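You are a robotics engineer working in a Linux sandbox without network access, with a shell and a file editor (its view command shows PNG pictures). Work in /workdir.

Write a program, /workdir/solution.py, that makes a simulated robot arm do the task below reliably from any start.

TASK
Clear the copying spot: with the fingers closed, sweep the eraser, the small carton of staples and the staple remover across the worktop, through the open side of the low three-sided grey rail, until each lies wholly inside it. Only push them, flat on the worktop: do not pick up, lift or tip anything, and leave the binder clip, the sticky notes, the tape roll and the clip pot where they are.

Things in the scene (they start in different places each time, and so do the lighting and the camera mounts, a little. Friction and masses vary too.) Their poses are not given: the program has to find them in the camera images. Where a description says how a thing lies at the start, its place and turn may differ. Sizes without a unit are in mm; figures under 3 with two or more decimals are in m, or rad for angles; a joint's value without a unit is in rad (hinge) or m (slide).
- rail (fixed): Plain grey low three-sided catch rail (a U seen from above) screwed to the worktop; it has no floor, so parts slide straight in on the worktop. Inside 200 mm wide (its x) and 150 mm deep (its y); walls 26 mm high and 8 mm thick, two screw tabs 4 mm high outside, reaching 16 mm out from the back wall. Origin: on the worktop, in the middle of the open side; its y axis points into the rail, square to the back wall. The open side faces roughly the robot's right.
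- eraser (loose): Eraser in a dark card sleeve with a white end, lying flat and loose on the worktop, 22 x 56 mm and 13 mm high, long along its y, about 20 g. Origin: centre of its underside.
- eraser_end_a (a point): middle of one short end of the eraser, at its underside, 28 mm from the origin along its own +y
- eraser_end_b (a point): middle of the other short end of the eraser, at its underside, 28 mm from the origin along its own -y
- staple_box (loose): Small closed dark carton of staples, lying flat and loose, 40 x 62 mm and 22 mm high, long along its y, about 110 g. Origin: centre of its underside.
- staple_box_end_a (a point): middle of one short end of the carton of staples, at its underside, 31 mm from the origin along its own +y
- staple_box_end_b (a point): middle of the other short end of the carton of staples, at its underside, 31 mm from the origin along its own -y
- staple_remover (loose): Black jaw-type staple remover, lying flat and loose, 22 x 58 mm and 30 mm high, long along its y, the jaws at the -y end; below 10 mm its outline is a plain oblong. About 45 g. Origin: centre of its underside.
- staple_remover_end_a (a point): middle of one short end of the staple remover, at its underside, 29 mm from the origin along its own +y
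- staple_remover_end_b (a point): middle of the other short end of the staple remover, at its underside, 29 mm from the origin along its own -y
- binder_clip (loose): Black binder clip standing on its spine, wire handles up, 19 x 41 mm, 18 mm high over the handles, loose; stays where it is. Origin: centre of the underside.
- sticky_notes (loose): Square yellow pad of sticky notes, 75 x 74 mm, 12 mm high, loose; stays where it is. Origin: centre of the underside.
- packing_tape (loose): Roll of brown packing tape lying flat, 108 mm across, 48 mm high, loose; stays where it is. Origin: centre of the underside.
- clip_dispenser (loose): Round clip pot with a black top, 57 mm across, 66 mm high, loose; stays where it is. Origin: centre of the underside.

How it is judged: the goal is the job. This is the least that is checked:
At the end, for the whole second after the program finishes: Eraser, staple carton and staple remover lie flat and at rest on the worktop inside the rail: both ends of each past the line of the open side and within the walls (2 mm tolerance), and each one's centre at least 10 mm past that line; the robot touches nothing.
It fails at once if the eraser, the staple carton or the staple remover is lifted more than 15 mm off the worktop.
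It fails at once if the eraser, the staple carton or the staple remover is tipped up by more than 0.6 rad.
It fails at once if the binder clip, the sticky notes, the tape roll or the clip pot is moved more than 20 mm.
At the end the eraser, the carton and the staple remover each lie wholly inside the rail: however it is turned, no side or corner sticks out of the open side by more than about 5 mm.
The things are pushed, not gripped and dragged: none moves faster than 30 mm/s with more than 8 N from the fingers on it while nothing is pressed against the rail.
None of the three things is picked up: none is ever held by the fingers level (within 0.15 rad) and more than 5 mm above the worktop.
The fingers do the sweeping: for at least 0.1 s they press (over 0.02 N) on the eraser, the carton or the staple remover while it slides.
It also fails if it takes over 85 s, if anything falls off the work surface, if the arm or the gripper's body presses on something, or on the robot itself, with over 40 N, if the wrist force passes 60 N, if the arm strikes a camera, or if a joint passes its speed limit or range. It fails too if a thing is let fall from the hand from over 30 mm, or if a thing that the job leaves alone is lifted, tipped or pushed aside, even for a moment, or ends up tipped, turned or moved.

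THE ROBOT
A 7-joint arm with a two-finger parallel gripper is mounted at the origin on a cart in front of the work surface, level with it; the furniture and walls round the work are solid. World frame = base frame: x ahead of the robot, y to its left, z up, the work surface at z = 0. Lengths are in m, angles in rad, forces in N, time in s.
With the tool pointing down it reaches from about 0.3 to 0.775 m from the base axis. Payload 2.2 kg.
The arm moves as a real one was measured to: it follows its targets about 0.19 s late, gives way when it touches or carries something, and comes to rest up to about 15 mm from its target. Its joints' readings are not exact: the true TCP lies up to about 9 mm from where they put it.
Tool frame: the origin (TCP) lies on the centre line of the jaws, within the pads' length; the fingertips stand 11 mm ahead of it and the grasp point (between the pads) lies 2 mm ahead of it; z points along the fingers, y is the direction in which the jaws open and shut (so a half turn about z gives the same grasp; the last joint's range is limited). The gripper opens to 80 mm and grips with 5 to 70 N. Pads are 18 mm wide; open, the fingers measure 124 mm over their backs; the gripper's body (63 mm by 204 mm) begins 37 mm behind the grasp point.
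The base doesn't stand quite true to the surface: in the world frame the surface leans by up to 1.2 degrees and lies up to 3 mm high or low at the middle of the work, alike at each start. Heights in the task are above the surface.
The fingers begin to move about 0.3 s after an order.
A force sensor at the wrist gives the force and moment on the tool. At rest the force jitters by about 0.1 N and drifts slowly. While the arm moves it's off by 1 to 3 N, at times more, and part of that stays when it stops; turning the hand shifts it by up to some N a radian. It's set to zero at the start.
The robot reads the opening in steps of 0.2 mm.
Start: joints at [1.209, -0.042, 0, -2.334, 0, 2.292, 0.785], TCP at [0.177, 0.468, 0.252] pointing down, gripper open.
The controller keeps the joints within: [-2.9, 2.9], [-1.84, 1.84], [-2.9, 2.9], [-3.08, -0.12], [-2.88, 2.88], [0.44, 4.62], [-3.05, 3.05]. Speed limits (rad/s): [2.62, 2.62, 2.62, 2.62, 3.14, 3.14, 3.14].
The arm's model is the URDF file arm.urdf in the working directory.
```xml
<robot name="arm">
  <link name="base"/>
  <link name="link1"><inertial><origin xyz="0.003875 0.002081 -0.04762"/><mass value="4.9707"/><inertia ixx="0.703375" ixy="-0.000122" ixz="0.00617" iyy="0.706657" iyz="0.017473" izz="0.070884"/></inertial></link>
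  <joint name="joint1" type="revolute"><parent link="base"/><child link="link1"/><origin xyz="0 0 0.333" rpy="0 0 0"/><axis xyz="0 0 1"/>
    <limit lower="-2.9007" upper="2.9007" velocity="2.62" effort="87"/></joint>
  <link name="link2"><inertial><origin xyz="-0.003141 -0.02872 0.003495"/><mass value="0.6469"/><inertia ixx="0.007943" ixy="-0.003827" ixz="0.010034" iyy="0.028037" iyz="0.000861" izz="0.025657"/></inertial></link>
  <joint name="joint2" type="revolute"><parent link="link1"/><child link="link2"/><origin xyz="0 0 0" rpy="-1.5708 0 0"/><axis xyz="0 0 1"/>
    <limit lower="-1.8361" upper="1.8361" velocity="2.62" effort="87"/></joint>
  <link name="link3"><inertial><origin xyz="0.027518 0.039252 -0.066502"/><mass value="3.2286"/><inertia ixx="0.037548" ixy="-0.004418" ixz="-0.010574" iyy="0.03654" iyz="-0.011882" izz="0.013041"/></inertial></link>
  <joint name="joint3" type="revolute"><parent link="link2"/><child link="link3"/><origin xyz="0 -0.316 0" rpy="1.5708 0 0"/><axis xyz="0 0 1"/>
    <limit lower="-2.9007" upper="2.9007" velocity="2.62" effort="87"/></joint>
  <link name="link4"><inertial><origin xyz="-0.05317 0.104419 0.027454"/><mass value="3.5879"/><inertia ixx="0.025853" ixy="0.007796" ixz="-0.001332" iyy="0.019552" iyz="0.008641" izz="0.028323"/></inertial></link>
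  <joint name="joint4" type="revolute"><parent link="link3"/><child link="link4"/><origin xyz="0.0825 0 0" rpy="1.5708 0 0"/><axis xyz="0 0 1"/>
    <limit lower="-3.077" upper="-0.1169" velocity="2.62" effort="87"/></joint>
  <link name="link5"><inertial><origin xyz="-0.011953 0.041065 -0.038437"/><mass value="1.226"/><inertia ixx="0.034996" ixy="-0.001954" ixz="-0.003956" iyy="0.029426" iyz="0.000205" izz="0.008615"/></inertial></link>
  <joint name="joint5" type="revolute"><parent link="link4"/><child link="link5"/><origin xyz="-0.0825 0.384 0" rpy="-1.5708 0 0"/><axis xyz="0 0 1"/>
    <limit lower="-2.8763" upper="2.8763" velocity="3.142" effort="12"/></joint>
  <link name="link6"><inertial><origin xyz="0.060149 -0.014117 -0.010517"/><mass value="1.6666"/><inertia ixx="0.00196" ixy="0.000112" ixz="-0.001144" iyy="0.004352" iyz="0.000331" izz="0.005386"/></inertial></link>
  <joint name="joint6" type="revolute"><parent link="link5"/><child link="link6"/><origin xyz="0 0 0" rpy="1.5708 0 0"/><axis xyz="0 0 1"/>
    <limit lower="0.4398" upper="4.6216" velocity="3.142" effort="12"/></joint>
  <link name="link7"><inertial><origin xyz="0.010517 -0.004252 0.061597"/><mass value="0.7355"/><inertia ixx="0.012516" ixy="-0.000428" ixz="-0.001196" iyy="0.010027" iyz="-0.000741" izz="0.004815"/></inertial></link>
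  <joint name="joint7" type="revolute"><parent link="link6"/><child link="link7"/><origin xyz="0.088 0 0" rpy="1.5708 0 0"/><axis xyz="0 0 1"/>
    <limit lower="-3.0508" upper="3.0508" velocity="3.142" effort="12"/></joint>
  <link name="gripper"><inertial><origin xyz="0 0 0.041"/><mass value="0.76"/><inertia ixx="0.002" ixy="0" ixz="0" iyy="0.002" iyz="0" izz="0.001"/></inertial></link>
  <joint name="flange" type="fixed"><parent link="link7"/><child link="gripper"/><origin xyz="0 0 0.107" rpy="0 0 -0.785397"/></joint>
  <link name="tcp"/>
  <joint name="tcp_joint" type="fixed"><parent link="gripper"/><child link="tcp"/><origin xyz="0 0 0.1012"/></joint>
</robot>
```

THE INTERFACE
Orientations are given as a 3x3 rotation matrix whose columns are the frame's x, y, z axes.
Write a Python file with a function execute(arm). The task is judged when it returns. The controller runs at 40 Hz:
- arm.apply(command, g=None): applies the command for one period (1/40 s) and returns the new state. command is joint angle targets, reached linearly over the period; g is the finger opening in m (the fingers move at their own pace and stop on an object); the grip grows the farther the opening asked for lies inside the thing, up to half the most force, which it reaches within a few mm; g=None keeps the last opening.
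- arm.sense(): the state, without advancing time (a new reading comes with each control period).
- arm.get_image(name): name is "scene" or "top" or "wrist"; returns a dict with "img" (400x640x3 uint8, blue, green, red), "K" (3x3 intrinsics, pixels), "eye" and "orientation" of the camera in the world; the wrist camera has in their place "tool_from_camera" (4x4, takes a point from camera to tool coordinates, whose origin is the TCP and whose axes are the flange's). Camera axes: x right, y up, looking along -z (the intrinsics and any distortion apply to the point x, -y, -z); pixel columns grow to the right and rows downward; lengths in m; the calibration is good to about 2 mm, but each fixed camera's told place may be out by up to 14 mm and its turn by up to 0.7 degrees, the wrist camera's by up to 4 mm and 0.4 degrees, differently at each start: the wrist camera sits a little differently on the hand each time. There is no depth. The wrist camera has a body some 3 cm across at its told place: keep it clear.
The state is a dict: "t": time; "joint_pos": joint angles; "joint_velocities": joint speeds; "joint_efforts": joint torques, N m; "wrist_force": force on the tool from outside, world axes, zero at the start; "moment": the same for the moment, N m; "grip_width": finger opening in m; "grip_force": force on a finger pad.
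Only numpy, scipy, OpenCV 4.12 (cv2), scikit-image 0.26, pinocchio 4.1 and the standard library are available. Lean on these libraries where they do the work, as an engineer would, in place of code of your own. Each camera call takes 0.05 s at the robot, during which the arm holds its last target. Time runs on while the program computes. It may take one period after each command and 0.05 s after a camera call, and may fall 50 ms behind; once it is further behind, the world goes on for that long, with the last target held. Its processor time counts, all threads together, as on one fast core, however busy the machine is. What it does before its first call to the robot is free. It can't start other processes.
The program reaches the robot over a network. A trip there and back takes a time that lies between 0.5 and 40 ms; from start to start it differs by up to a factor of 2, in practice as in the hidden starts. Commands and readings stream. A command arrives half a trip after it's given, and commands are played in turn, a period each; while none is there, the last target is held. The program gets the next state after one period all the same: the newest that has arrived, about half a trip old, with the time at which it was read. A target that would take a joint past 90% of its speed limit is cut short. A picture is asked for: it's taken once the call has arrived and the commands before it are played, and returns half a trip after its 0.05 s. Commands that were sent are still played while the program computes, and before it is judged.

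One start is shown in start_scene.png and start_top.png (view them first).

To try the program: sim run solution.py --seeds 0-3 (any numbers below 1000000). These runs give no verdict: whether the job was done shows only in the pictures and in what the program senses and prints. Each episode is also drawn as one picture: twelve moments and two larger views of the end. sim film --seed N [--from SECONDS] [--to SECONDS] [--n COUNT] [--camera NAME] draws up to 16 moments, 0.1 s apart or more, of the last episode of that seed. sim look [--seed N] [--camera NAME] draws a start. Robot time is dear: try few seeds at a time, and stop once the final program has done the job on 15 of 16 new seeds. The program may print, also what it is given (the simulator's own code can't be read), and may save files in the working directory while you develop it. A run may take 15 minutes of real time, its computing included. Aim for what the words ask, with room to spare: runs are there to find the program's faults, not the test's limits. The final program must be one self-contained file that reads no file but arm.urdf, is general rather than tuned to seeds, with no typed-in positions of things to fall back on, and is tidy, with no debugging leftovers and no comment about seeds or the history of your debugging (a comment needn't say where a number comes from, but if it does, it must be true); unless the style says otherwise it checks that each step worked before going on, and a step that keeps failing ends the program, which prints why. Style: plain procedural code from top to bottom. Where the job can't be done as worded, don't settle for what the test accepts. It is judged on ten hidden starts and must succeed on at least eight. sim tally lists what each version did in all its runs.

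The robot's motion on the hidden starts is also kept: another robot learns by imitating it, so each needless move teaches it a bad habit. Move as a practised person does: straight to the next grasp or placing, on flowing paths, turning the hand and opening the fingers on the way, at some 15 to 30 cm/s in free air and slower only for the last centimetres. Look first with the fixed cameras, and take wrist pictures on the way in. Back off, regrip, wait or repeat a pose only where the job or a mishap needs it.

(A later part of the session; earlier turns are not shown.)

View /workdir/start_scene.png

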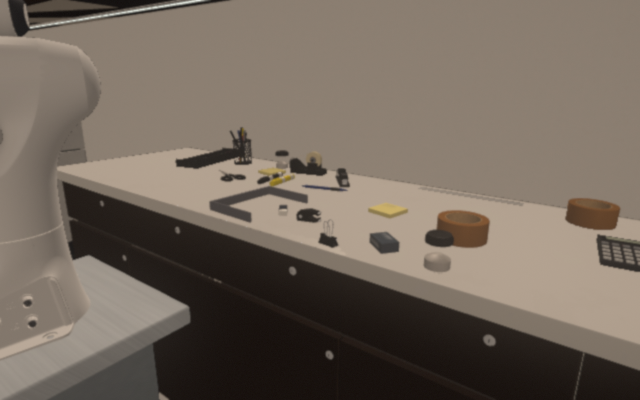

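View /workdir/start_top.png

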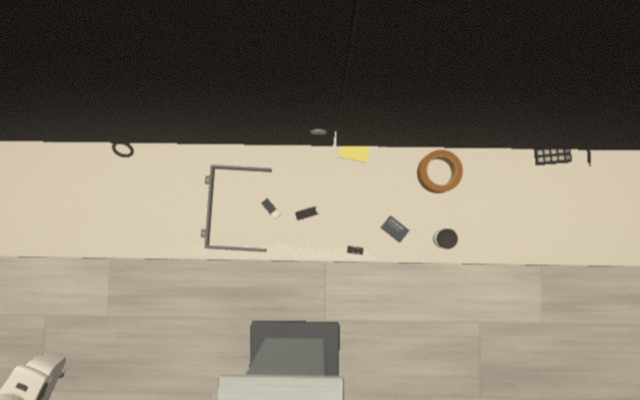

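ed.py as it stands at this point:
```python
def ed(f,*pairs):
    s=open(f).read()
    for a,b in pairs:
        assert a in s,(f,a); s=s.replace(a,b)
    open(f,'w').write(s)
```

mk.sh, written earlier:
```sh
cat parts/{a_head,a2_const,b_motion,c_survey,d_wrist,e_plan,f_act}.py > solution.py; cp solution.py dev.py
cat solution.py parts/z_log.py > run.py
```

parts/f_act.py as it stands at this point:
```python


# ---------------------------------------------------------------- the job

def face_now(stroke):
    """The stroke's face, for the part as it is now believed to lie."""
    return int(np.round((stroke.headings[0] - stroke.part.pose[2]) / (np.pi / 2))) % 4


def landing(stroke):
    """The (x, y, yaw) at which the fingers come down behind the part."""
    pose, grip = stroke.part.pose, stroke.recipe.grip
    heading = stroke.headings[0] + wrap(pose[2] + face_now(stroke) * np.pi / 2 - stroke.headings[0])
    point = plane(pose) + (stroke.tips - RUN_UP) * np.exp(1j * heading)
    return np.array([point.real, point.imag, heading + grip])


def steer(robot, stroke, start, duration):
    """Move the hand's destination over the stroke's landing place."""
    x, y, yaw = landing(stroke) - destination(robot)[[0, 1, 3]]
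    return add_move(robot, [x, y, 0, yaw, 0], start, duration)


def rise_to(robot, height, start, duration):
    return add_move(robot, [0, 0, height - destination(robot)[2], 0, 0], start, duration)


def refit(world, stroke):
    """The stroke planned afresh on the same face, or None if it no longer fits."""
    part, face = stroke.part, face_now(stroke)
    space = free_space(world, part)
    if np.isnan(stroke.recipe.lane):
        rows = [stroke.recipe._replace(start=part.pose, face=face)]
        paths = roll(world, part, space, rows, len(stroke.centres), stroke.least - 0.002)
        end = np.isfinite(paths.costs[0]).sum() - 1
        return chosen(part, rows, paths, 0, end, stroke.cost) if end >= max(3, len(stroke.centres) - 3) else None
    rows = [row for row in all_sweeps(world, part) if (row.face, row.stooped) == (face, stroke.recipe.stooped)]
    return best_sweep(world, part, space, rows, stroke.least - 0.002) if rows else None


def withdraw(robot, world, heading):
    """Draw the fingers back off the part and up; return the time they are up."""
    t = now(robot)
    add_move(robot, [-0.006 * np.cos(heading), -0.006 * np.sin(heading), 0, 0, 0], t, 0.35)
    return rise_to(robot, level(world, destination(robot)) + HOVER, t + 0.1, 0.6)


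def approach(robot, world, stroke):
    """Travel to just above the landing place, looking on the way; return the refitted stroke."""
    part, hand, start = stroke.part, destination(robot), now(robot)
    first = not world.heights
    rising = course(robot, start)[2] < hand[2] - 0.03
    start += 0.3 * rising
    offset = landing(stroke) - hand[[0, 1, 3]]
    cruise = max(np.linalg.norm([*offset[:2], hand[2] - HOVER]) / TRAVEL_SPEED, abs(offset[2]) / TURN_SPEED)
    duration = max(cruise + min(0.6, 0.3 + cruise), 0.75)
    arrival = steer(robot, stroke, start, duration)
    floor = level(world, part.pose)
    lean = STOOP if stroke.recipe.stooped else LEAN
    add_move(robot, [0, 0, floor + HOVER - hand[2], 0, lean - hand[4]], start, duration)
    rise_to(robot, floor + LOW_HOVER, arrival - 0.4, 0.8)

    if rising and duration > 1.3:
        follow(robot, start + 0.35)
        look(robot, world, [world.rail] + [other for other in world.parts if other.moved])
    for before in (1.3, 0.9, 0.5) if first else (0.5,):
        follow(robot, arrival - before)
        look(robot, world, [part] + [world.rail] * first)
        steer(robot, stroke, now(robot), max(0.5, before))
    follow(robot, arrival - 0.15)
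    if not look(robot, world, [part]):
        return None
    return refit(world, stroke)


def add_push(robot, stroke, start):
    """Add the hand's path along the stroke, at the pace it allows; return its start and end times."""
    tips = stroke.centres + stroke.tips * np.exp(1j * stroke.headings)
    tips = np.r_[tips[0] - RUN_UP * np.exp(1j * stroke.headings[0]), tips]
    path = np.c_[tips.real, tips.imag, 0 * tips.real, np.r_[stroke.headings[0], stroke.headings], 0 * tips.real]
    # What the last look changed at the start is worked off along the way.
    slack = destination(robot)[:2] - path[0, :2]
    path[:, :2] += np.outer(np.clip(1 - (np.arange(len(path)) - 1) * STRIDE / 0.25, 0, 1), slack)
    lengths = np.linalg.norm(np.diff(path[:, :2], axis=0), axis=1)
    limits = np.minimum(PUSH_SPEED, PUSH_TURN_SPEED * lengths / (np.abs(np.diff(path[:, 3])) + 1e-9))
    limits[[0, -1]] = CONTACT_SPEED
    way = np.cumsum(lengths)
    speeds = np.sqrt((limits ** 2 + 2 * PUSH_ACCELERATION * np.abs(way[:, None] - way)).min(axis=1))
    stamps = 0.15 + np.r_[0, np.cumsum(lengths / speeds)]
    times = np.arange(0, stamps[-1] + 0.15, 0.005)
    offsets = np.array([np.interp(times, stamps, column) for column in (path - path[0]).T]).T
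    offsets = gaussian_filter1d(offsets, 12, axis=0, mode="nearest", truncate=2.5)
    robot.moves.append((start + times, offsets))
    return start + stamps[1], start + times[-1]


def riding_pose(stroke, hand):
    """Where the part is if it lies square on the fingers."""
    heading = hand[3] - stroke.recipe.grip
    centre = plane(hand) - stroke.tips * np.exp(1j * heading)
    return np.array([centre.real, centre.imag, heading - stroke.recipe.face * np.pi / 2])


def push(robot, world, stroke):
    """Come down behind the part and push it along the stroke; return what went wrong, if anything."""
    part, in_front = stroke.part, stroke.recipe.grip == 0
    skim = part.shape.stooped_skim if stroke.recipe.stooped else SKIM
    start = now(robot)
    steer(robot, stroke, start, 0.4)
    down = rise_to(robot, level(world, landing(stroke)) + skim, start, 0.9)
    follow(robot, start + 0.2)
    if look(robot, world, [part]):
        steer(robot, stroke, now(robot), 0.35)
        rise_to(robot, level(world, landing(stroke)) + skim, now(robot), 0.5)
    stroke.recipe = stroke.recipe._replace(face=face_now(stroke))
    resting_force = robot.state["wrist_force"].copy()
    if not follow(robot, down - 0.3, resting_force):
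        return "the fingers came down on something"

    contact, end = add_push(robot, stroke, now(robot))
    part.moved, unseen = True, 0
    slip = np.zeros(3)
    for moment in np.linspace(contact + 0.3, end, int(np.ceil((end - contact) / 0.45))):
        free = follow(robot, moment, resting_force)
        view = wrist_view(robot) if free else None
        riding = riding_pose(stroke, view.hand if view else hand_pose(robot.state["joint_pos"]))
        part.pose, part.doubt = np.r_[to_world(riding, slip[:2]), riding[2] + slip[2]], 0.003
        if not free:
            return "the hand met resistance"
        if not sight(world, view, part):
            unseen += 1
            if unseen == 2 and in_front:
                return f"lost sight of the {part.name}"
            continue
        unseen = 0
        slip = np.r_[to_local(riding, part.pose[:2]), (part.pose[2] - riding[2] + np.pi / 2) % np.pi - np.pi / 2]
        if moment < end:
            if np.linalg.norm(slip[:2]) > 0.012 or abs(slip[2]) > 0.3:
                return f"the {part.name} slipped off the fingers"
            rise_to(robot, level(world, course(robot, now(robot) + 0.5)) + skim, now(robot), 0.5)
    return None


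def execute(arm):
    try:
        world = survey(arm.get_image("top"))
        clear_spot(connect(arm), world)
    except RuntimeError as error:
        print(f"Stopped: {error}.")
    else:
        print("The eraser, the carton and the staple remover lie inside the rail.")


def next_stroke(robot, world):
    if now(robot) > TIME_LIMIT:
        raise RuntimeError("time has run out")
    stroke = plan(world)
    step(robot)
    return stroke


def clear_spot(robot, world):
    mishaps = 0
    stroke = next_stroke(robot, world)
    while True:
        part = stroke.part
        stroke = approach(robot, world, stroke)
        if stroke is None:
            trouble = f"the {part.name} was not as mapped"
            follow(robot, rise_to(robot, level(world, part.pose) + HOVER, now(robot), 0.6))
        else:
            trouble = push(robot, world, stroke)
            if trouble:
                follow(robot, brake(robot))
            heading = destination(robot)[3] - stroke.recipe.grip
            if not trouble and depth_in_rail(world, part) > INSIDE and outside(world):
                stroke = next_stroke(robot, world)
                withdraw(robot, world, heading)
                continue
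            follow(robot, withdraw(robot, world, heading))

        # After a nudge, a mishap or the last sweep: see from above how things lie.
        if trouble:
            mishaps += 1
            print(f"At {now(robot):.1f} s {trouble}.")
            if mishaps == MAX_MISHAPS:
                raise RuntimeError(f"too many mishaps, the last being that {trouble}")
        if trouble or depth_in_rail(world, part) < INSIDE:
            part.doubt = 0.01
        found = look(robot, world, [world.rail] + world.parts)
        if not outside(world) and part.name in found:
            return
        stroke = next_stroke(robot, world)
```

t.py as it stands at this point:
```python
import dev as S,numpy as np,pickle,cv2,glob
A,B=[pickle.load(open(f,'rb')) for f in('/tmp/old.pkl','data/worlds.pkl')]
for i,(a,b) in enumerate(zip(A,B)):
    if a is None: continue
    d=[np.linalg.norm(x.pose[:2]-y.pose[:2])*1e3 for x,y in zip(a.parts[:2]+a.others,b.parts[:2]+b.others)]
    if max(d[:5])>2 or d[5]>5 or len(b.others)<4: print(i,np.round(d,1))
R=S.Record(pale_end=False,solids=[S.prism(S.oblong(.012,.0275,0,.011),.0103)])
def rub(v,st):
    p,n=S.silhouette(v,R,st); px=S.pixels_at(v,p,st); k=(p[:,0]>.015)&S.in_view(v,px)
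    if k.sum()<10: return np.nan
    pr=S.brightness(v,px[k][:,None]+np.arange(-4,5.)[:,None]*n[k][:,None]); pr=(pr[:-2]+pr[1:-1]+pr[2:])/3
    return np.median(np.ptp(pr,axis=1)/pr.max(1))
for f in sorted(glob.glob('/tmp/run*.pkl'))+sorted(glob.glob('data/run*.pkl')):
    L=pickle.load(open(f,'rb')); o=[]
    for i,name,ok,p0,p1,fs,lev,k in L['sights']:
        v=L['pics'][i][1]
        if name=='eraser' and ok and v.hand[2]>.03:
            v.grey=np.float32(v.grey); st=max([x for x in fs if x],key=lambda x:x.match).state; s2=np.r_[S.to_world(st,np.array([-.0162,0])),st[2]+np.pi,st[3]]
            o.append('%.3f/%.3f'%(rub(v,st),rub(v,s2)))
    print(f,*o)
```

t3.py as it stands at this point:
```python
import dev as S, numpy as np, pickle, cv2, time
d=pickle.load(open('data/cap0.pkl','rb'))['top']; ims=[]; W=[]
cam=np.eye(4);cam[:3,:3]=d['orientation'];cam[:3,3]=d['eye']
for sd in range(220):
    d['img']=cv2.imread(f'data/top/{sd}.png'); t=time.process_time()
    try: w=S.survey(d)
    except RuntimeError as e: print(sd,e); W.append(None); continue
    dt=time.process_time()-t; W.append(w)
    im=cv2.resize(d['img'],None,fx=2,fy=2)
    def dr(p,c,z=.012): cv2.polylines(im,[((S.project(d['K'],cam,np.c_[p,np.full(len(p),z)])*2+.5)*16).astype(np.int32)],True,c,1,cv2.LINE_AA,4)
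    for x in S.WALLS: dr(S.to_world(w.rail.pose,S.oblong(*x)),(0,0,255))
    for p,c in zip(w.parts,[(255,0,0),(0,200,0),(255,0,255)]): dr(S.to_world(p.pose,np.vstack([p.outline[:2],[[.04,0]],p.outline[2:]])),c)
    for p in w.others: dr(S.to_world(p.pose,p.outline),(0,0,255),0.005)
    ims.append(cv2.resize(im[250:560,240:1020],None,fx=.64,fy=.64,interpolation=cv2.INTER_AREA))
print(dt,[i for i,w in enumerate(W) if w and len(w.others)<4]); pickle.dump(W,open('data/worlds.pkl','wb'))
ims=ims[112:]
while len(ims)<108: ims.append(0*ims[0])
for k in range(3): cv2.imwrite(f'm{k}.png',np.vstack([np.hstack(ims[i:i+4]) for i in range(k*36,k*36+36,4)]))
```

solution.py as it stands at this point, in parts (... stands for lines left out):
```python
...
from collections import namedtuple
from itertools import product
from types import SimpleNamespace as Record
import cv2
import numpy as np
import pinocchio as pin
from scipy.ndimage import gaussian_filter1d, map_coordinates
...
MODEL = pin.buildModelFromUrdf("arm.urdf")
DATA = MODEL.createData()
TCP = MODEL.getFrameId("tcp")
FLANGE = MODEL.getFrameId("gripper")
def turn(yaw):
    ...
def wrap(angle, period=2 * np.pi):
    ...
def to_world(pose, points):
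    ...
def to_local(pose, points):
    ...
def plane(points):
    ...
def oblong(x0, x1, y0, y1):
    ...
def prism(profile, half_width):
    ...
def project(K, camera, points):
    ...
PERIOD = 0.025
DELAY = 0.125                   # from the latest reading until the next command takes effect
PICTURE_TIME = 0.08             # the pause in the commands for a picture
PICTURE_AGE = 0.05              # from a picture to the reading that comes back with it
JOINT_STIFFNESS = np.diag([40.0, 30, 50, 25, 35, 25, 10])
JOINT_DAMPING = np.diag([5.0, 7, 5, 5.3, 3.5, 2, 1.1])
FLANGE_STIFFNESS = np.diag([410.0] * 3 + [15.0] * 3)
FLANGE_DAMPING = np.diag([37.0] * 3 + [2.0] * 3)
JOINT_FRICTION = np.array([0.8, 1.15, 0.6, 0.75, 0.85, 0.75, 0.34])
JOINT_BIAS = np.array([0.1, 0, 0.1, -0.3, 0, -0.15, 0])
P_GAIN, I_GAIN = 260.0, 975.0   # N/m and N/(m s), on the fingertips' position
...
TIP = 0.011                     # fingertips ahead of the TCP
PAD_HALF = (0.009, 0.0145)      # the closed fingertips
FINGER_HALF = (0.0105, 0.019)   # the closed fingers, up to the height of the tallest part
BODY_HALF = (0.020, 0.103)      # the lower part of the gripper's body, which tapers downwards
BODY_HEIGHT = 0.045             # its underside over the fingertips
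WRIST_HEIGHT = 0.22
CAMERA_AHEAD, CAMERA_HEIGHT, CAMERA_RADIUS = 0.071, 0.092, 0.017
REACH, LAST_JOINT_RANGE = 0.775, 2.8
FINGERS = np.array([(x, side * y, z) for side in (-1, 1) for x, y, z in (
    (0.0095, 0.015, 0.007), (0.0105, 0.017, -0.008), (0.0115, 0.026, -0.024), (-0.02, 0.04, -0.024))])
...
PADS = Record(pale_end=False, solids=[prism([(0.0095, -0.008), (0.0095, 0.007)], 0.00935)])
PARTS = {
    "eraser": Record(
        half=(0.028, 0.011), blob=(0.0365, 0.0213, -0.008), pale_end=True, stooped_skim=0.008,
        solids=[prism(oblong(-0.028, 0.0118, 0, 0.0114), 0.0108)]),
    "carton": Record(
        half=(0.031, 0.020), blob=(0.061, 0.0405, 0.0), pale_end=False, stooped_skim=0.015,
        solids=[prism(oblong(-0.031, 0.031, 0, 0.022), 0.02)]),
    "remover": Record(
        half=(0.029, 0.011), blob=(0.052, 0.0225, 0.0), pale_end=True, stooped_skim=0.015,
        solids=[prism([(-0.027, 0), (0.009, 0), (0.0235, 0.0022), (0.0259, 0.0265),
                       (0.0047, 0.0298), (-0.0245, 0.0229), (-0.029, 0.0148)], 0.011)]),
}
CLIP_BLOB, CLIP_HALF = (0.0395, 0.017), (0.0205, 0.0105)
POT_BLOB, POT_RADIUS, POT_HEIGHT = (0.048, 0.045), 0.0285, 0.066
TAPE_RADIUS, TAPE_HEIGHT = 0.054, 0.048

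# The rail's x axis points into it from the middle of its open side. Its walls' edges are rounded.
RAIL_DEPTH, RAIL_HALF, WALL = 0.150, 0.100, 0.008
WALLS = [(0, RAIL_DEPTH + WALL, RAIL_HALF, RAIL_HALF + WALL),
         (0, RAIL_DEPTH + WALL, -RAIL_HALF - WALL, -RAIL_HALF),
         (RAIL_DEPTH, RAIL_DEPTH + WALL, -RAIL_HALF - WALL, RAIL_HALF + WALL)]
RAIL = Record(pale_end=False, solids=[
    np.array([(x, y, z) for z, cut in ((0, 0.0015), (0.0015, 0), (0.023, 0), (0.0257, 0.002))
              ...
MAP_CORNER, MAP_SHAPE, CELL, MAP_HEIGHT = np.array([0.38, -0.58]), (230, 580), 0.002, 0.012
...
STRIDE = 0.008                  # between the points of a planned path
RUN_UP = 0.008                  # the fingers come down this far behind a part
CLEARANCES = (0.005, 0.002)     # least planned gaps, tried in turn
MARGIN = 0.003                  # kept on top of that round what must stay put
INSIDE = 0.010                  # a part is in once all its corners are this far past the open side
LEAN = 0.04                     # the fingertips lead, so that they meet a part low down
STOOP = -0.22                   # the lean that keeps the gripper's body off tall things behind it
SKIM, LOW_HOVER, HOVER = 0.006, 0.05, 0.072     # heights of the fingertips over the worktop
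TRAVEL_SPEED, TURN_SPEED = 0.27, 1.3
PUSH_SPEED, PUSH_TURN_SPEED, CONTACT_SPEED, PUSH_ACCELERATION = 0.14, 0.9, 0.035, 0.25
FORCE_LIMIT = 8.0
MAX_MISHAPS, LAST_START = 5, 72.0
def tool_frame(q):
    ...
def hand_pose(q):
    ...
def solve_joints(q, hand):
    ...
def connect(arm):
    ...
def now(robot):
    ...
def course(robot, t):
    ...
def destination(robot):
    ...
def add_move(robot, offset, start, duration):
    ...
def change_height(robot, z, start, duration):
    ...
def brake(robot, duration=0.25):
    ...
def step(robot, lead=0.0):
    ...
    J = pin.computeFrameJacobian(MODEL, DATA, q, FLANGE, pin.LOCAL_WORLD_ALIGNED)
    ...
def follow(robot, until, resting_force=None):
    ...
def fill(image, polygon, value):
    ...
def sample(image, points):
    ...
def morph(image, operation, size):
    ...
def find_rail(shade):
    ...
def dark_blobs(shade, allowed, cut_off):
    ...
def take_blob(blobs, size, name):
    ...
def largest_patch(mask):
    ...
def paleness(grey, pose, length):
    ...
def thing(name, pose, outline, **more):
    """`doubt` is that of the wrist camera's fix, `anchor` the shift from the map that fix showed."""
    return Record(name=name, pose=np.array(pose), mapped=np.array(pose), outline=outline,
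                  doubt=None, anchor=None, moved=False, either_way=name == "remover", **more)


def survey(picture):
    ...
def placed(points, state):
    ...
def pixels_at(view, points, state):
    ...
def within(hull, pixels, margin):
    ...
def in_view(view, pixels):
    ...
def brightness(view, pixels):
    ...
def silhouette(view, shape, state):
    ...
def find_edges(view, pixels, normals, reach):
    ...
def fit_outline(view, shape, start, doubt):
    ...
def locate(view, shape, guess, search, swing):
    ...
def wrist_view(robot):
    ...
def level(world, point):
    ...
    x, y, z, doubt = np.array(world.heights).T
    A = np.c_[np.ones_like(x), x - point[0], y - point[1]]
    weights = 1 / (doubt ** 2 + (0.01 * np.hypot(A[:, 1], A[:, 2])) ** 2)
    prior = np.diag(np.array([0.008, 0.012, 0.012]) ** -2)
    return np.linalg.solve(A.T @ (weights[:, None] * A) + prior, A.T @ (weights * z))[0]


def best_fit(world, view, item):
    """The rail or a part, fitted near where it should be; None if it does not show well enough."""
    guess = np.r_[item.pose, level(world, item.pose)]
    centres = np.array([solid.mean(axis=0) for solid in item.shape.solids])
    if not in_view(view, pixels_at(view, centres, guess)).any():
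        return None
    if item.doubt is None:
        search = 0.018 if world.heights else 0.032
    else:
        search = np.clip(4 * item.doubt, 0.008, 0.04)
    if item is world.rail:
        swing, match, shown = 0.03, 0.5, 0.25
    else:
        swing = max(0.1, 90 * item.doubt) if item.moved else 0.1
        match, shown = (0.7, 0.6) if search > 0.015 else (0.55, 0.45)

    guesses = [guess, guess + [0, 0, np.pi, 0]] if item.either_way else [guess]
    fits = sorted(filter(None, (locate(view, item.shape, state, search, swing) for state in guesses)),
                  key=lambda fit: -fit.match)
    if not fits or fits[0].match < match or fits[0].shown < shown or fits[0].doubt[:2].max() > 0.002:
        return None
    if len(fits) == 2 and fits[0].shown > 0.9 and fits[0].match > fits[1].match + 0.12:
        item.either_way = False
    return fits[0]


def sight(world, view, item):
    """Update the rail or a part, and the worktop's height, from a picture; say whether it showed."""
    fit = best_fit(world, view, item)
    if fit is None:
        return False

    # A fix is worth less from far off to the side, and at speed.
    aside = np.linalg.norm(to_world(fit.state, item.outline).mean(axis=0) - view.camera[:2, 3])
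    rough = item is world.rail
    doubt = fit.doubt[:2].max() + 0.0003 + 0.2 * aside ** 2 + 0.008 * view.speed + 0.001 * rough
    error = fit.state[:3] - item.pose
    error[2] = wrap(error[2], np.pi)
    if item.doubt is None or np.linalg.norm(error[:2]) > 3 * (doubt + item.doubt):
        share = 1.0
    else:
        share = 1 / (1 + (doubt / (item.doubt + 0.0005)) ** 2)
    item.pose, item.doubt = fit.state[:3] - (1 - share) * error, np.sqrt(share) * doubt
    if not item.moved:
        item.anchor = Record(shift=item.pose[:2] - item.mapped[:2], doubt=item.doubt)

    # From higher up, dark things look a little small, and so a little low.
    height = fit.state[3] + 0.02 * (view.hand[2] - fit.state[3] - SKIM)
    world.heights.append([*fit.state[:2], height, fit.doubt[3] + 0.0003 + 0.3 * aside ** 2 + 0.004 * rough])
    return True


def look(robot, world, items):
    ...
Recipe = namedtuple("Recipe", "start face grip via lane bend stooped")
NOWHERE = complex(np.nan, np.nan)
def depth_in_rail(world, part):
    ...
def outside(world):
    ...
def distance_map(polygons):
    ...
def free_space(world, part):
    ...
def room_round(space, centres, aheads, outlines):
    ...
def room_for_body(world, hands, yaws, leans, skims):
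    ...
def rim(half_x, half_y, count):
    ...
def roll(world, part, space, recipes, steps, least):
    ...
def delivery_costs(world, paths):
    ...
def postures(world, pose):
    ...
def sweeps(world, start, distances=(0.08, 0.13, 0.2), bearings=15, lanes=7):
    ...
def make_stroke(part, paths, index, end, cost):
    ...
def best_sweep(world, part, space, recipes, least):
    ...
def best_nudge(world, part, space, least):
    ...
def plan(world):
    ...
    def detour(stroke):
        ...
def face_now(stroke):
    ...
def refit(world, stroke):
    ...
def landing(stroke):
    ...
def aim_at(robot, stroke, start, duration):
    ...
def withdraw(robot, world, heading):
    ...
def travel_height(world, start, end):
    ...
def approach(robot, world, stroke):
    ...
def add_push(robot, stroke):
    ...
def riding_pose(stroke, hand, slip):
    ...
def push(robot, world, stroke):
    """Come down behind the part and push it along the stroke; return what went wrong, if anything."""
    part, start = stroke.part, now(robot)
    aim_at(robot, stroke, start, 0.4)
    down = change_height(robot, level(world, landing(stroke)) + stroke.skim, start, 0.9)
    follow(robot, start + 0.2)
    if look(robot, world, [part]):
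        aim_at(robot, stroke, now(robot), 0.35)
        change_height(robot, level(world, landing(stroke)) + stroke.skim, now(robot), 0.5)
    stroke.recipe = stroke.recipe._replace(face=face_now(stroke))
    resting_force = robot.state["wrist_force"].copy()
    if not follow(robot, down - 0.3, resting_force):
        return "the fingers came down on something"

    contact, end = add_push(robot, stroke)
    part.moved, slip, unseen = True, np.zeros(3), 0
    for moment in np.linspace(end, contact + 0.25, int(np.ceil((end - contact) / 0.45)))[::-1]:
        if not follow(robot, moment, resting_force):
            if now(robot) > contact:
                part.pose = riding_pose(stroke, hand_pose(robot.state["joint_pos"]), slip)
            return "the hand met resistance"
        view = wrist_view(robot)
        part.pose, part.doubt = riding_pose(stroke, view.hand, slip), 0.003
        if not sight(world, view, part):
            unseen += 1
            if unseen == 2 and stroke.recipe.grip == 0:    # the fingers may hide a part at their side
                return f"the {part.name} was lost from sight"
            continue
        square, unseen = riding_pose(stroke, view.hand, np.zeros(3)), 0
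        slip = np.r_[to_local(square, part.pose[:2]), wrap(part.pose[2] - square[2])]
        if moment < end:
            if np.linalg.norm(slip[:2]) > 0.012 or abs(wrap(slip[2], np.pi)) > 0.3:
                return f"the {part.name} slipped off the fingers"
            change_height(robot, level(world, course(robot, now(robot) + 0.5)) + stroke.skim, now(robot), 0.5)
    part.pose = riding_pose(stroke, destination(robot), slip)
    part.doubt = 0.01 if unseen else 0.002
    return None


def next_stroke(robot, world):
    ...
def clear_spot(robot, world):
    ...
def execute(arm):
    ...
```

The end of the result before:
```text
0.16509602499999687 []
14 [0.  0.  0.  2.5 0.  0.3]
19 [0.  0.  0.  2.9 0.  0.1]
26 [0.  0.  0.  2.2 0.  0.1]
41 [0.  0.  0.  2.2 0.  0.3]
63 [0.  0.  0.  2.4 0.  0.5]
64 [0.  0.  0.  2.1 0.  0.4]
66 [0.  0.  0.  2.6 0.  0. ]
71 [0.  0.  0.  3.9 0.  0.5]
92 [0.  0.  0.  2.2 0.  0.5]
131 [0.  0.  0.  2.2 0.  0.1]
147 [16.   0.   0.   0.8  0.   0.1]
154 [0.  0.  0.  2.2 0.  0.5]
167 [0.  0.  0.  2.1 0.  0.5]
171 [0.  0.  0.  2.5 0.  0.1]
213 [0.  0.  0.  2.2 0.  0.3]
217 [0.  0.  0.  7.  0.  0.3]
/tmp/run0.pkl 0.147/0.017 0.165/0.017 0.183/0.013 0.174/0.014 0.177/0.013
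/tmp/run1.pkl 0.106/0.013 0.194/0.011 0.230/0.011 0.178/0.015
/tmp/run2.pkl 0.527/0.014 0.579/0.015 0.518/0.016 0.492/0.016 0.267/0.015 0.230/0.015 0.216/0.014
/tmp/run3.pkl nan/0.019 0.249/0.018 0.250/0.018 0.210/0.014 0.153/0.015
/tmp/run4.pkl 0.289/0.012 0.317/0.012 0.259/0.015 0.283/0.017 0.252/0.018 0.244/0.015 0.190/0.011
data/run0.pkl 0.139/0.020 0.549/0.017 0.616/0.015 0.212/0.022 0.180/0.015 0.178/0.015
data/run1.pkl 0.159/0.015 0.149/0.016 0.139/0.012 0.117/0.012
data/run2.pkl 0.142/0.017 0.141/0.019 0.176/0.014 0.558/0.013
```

```bash
cd /workdir; python3 - <<'E'
from ed import ed
ed('solution.py',
("CLIP_BLOB, CLIP_HALF","RUBBER = Record(pale_end=False, solids=[prism(oblong(0.012, 0.0275, 0, 0.011), 0.0103)])\nCLIP_BLOB, CLIP_HALF"),
('either_way=name == "remover"','end_unsure=name in ("eraser", "remover")'),
("def best_fit(",'''def reversed_ends(shape, pose):
    """The pose or state of a part turned end for end about the middle of its dark patch."""
    return np.r_[to_world(pose, np.array([2 * shape.blob[2], 0])), pose[2] + np.pi, pose[3:]]


def rubber_contrast(view, state):
    """How plainly the outline of the eraser's white end shows, for the eraser in this state."""
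    points, normals = silhouette(view, RUBBER, state)
    pixels = pixels_at(view, points, state)
    if not len(points) or not in_view(view, pixels).all():
        return np.nan
    profiles = brightness(view, pixels[:, None] + np.arange(-4, 5)[:, None] * normals[:, None])
    profiles = gaussian_filter1d(profiles[points[:, 0] > 0.015], 1, axis=1)
    return np.median(np.ptp(profiles, axis=1) / (profiles.max(axis=1) + 1))


def settle_ends(view, part, fit):
    """Of a fit and the same turned end for end, the better; a clear case settles it for good."""
    other = locate(view, part.shape, reversed_ends(part.shape, fit.state), 0.004, 0.1)
    if other is None:
        return fit
    if part.name == "eraser":
        lead = rubber_contrast(view, fit.state) - rubber_contrast(view, other.state)
        clear = abs(lead) > 0.05
    else:
        lead = fit.match - other.match
        clear = abs(lead) > 0.12 and fit.shown > 0.9
    part.end_unsure = not clear
    if lead < 0 and (clear or part.name != "eraser"):
        part.pose, part.mapped = reversed_ends(part.shape, part.pose), reversed_ends(part.shape, part.mapped)
        return other
    return fit


def best_fit('''),
('''    guesses = [guess, guess + [0, 0, np.pi, 0]] if item.either_way else [guess]
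    fits = sorted(filter(None, (locate(view, item.shape, state, search, swing) for state in guesses)),
                  key=lambda fit: -fit.match)
    if not fits or fits[0].match < match or fits[0].shown < shown or fits[0].doubt[:2].max() > 0.002:
        return None
    if len(fits) == 2 and fits[0].shown > 0.9 and fits[0].match > fits[1].match + 0.12:
        item.either_way = False
    return fits[0]
''','''    fit = locate(view, item.shape, guess, search, swing)
    if fit is None or fit.shown < shown:
        return None
    if item.end_unsure and view.hand[2] > guess[3] + 0.06:
        fit = settle_ends(view, item, fit)
    return fit if fit.match > match and fit.doubt[:2].max() < 0.002 else None
'''),
("    error[2] = wrap(error[2], np.pi)\n","    error[2] = wrap(error[2])\n"),
("abs(wrap(slip[2], np.pi))","abs(slip[2])"),
)
E
bash mk.sh; python3 t3.py; cat > t.py <<'E'
import dev as S,numpy as np,pickle,cv2,glob
A,B=[pickle.load(open(f,'rb')) for f in('/tmp/old.pkl','data/worlds.pkl')]
d=pickle.load(open('data/cap0.pkl','rb'))['top'];cam=np.eye(4);cam[:3,:3]=d['orientation'];cam[:3,3]=d['eye'];ims=[]
for i in (217,71,116,19):
    im=cv2.resize(cv2.imread(f'data/top/{i}.png'),None,fx=6,fy=6,interpolation=cv2.INTER_CUBIC)
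    for w,c in((A[i],(255,0,0)),(B[i],(0,0,255))):
        if w:
            o=w.others[1]; P=(S.project(d['K'],cam,np.c_[S.to_world(o.pose,o.outline),np.full(24,.048)])+.5)*6; cv2.polylines(im,[P.astype(np.int32)],True,c)
    c=P.mean(0).astype(int); ims.append(im[c[1]-200:c[1]+200,c[0]-200:c[0]+200])
cv2.imwrite('m2.png',np.hstack(ims)); cv2.imwrite('m3.png',np.hstack(ims))
# replay first sightings, with ends right and wrong
for f in sorted(glob.glob('/tmp/run[1-4].pkl'))+sorted(glob.glob('data/run*.pkl')):
  L=pickle.load(open(f,'rb'))
  for wrong in (0,1):
    w=S.survey(L['top']); w.heights=L['w'].heights; out=[]
    for p in w.parts[::2]:
        ss=[s for s in L['sights'] if s[1]==p.name]; n=[j for j,s in enumerate(ss) if s[7] is not None][0]; true=ss[n][4]
        p.pose=true+[.006,-.005,.04]; p.pose=S.reversed_ends(p.shape,p.pose) if wrong else p.pose
        for s in ss[:n]:
            v=L['pics'][s[0]][1]; v.grey=np.float32(v.grey); ok=S.sight(w,v,p)
        out.append((ok,bool(p.end_unsure),round(float(np.linalg.norm(p.pose[:2]-true[:2])*1e3),1),round(float(S.wrap(p.pose[2]-true[2])),2)))
    print(f,wrong,out)
E
python3 t.py; OMP_NUM_THREADS=1 python3 t4.py
```

View /workdir/m3.png

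View /workdir/m.png

```text
0.19121678599999825 []
/tmp/run1.pkl 0 [(True, False, 0.6, 0.0), (True, False, 0.4, -0.0)]
/tmp/run1.pkl 1 [(True, False, 0.6, 0.0), (True, False, 0.5, -0.0)]
/tmp/run2.pkl 0 [(True, False, 0.0, -0.0), (True, False, 0.4, 0.0)]
/tmp/run2.pkl 1 [(True, False, 0.1, -0.0), (True, False, 0.4, 0.0)]
/tmp/run3.pkl 0 [(True, False, 0.5, -0.0), (True, False, 0.4, 0.0)]
/tmp/run3.pkl 1 [(True, False, 0.5, -0.0), (True, False, 0.4, 0.0)]
/tmp/run4.pkl 0 [(True, False, 0.0, -0.0), (True, False, 0.4, -0.0)]
/tmp/run4.pkl 1 [(True, False, 0.2, -0.0), (True, False, 0.4, -0.0)]
data/run0.pkl 0 [(True, False, 0.1, -0.0), (True, False, 0.3, -0.0)]
data/run0.pkl 1 [(True, False, 0.1, -0.0), (True, False, 0.3, 0.0)]
data/run1.pkl 0 [(True, False, 0.3, -0.0), (True, False, 0.7, -0.0)]
data/run1.pkl 1 [(True, False, 0.3, -0.0), (True, False, 0.7, 0.0)]
data/run2.pkl 0 [(True, False, 0.4, 0.0), (True, False, 0.4, 0.0)]
data/run2.pkl 1 [(True, False, 0.4, 0.0), (True, False, 0.4, 0.0)]
0 ['e:0.36', 'c:0.54', 'rN1.6:1.19', 'rS:0.64'] 0.12
2 ['r:0.20', 'e:0.28', 'cN1.6:0.90', 'cS:0.52'] 0.1
3 ['c:0.21', 'r:0.21', 'eN1.6:0.75', 'e:0.23'] 0.08
4 ['r:0.27', 'e:0.37', 'cL:0.70'] 0.59
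20 ['e:0.18', 'r:0.27', 'cN1.6:1.29', 'cS:0.73'] 0.13
23 ['c:0.31', 'r:0.41', 'eN1.6:0.94', 'e:0.40'] 0.12
24 ['c:0.23', 'e:0.30', 'rN-1.6:1.06', 'rS:0.62'] 0.14
26 ['c:0.44', 'r:0.45', 'eN1.6:1.03', 'e:0.59'] 0.15
27 ['e:0.32', 'c:0.52', 'rN1.6:0.87', 'r:0.43'] 0.15
31 ['c:0.19', 'r:0.40', 'eSN0.4:1.59', 'e:0.68'] 0.17
40 ['c:0.42', 'e:0.34', 'rSN0.0:1.04', 'r:0.50'] 0.42
45 ['e:0.43', 'r:0.50', 'FAIL remover'] 0.17
46 ['e:0.28', 'c:0.44', 'rN0.0:0.90', 'r:0.50'] 0.26
55 ['r:0.26', 'c:0.53', 'eSN-1.6:1.10', 'e:0.56'] 0.31
56 ['e:0.30', 'r:0.30', 'cSLN-1.6:1.40', 'c:0.53'] 1.22
60 ['r:0.33', 'c:0.21', 'eN1.6:0.85', 'e:0.39'] 0.1
63 ['e:0.23', 'c:0.44', 'rN1.6:1.01', 'r:0.58'] 0.12
66 ['e:0.35', 'r:0.38', 'cLN1.6:1.54', 'cSN1.6:1.48', 'cS:0.90'] 0.2
77 ['c:0.33', 'r:0.34', 'FAIL remover'] 0.09
79 ['c:0.41', 'e:0.41', 'rN1.6:0.91', 'r:0.43'] 0.19
94 ['e:0.25', 'c:0.28', 'rN1.6:1.08', 'r:0.63'] 0.13
102 ['r:0.20', 'e:0.40', 'cLN0.0:1.33', 'c:0.45'] 0.68
103 ['e:0.35', 'c:0.45', 'rN1.6:0.75', 'r:0.31'] 0.35
115 ['c:0.37', 'r:0.46', 'eN-1.6:1.20', 'e:0.77'] 0.11
121 ['r:0.44', 'c:0.30', 'eN-1.6:0.92', 'e:0.54'] 0.21
122 ['c:0.26', 'r:0.34', 'eLN1.6:1.02', 'eS:0.67'] 0.21
124 ['r:0.46', 'c:0.38', 'eSN0.0:1.12', 'e:0.60'] 0.35
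127 ['r:0.29', 'e:0.26', 'cSLN-1.6:1.26', 'c:0.37'] 1.2
128 ['e:0.25', 'r:0.45', 'cLN-1.6:1.43', 'c:0.49'] 3.25
132 ['r:0.28', 'e:0.32', 'cSLN-0.4:1.67', 'c:0.41'] 0.11
139 ['c:0.30', 'r:0.33', 'eN1.6:1.11', 'e:0.69'] 0.29
142 ['e:0.21', 'c:0.33', 'rSN0.0:0.89', 'r:0.39'] 0.27
145 ['r:0.26', 'e:0.44', 'cL:1.04'] 2.72
148 ['c:0.17', 'r:0.33', 'eN-1.6:1.03', 'e:0.34'] 0.17
153 ['c:0.40', 'r:0.42', 'eN-1.6:1.00', 'e:0.55'] 0.27
154 ['r:0.28', 'c:0.46', 'eSN-1.6:1.06', 'e:0.52'] 0.19
158 ['r:0.17', 'e:0.29', 'cSLN1.6:2.10', 'cS:1.06'] 0.26
162 ['r:0.26', 'c:0.31', 'eN-1.6:0.87', 'e:0.49'] 0.21
165 ['r:0.43', 'eN1.6:0.91', 'e:0.41', 'cLN1.6:1.02', 'c:0.55'] 0.79
167 ['e:0.22', 'r:0.33', 'cLN1.6:1.11', 'cS:0.68'] 0.65
169 ['r:0.29', 'e:0.31', 'cLN0.0:1.36', 'c:0.58'] 1.15
175 ['r:0.30', 'e:0.44', 'FAIL eraser'] 0.15
177 ['e:0.23', 'r:0.43', 'FAIL remover'] 0.1
189 ['r:0.23', 'c:0.53', 'eN1.6:0.90', 'e:0.46'] 0.38
208 ['r:0.43', 'e:0.47', 'cL:0.70'] 0.55
214 ['r:0.23', 'e:0.38', 'cLN1.6:1.13', 'c:0.41'] 0.76
[0.10022977 0.25712435 3.24973622]
```

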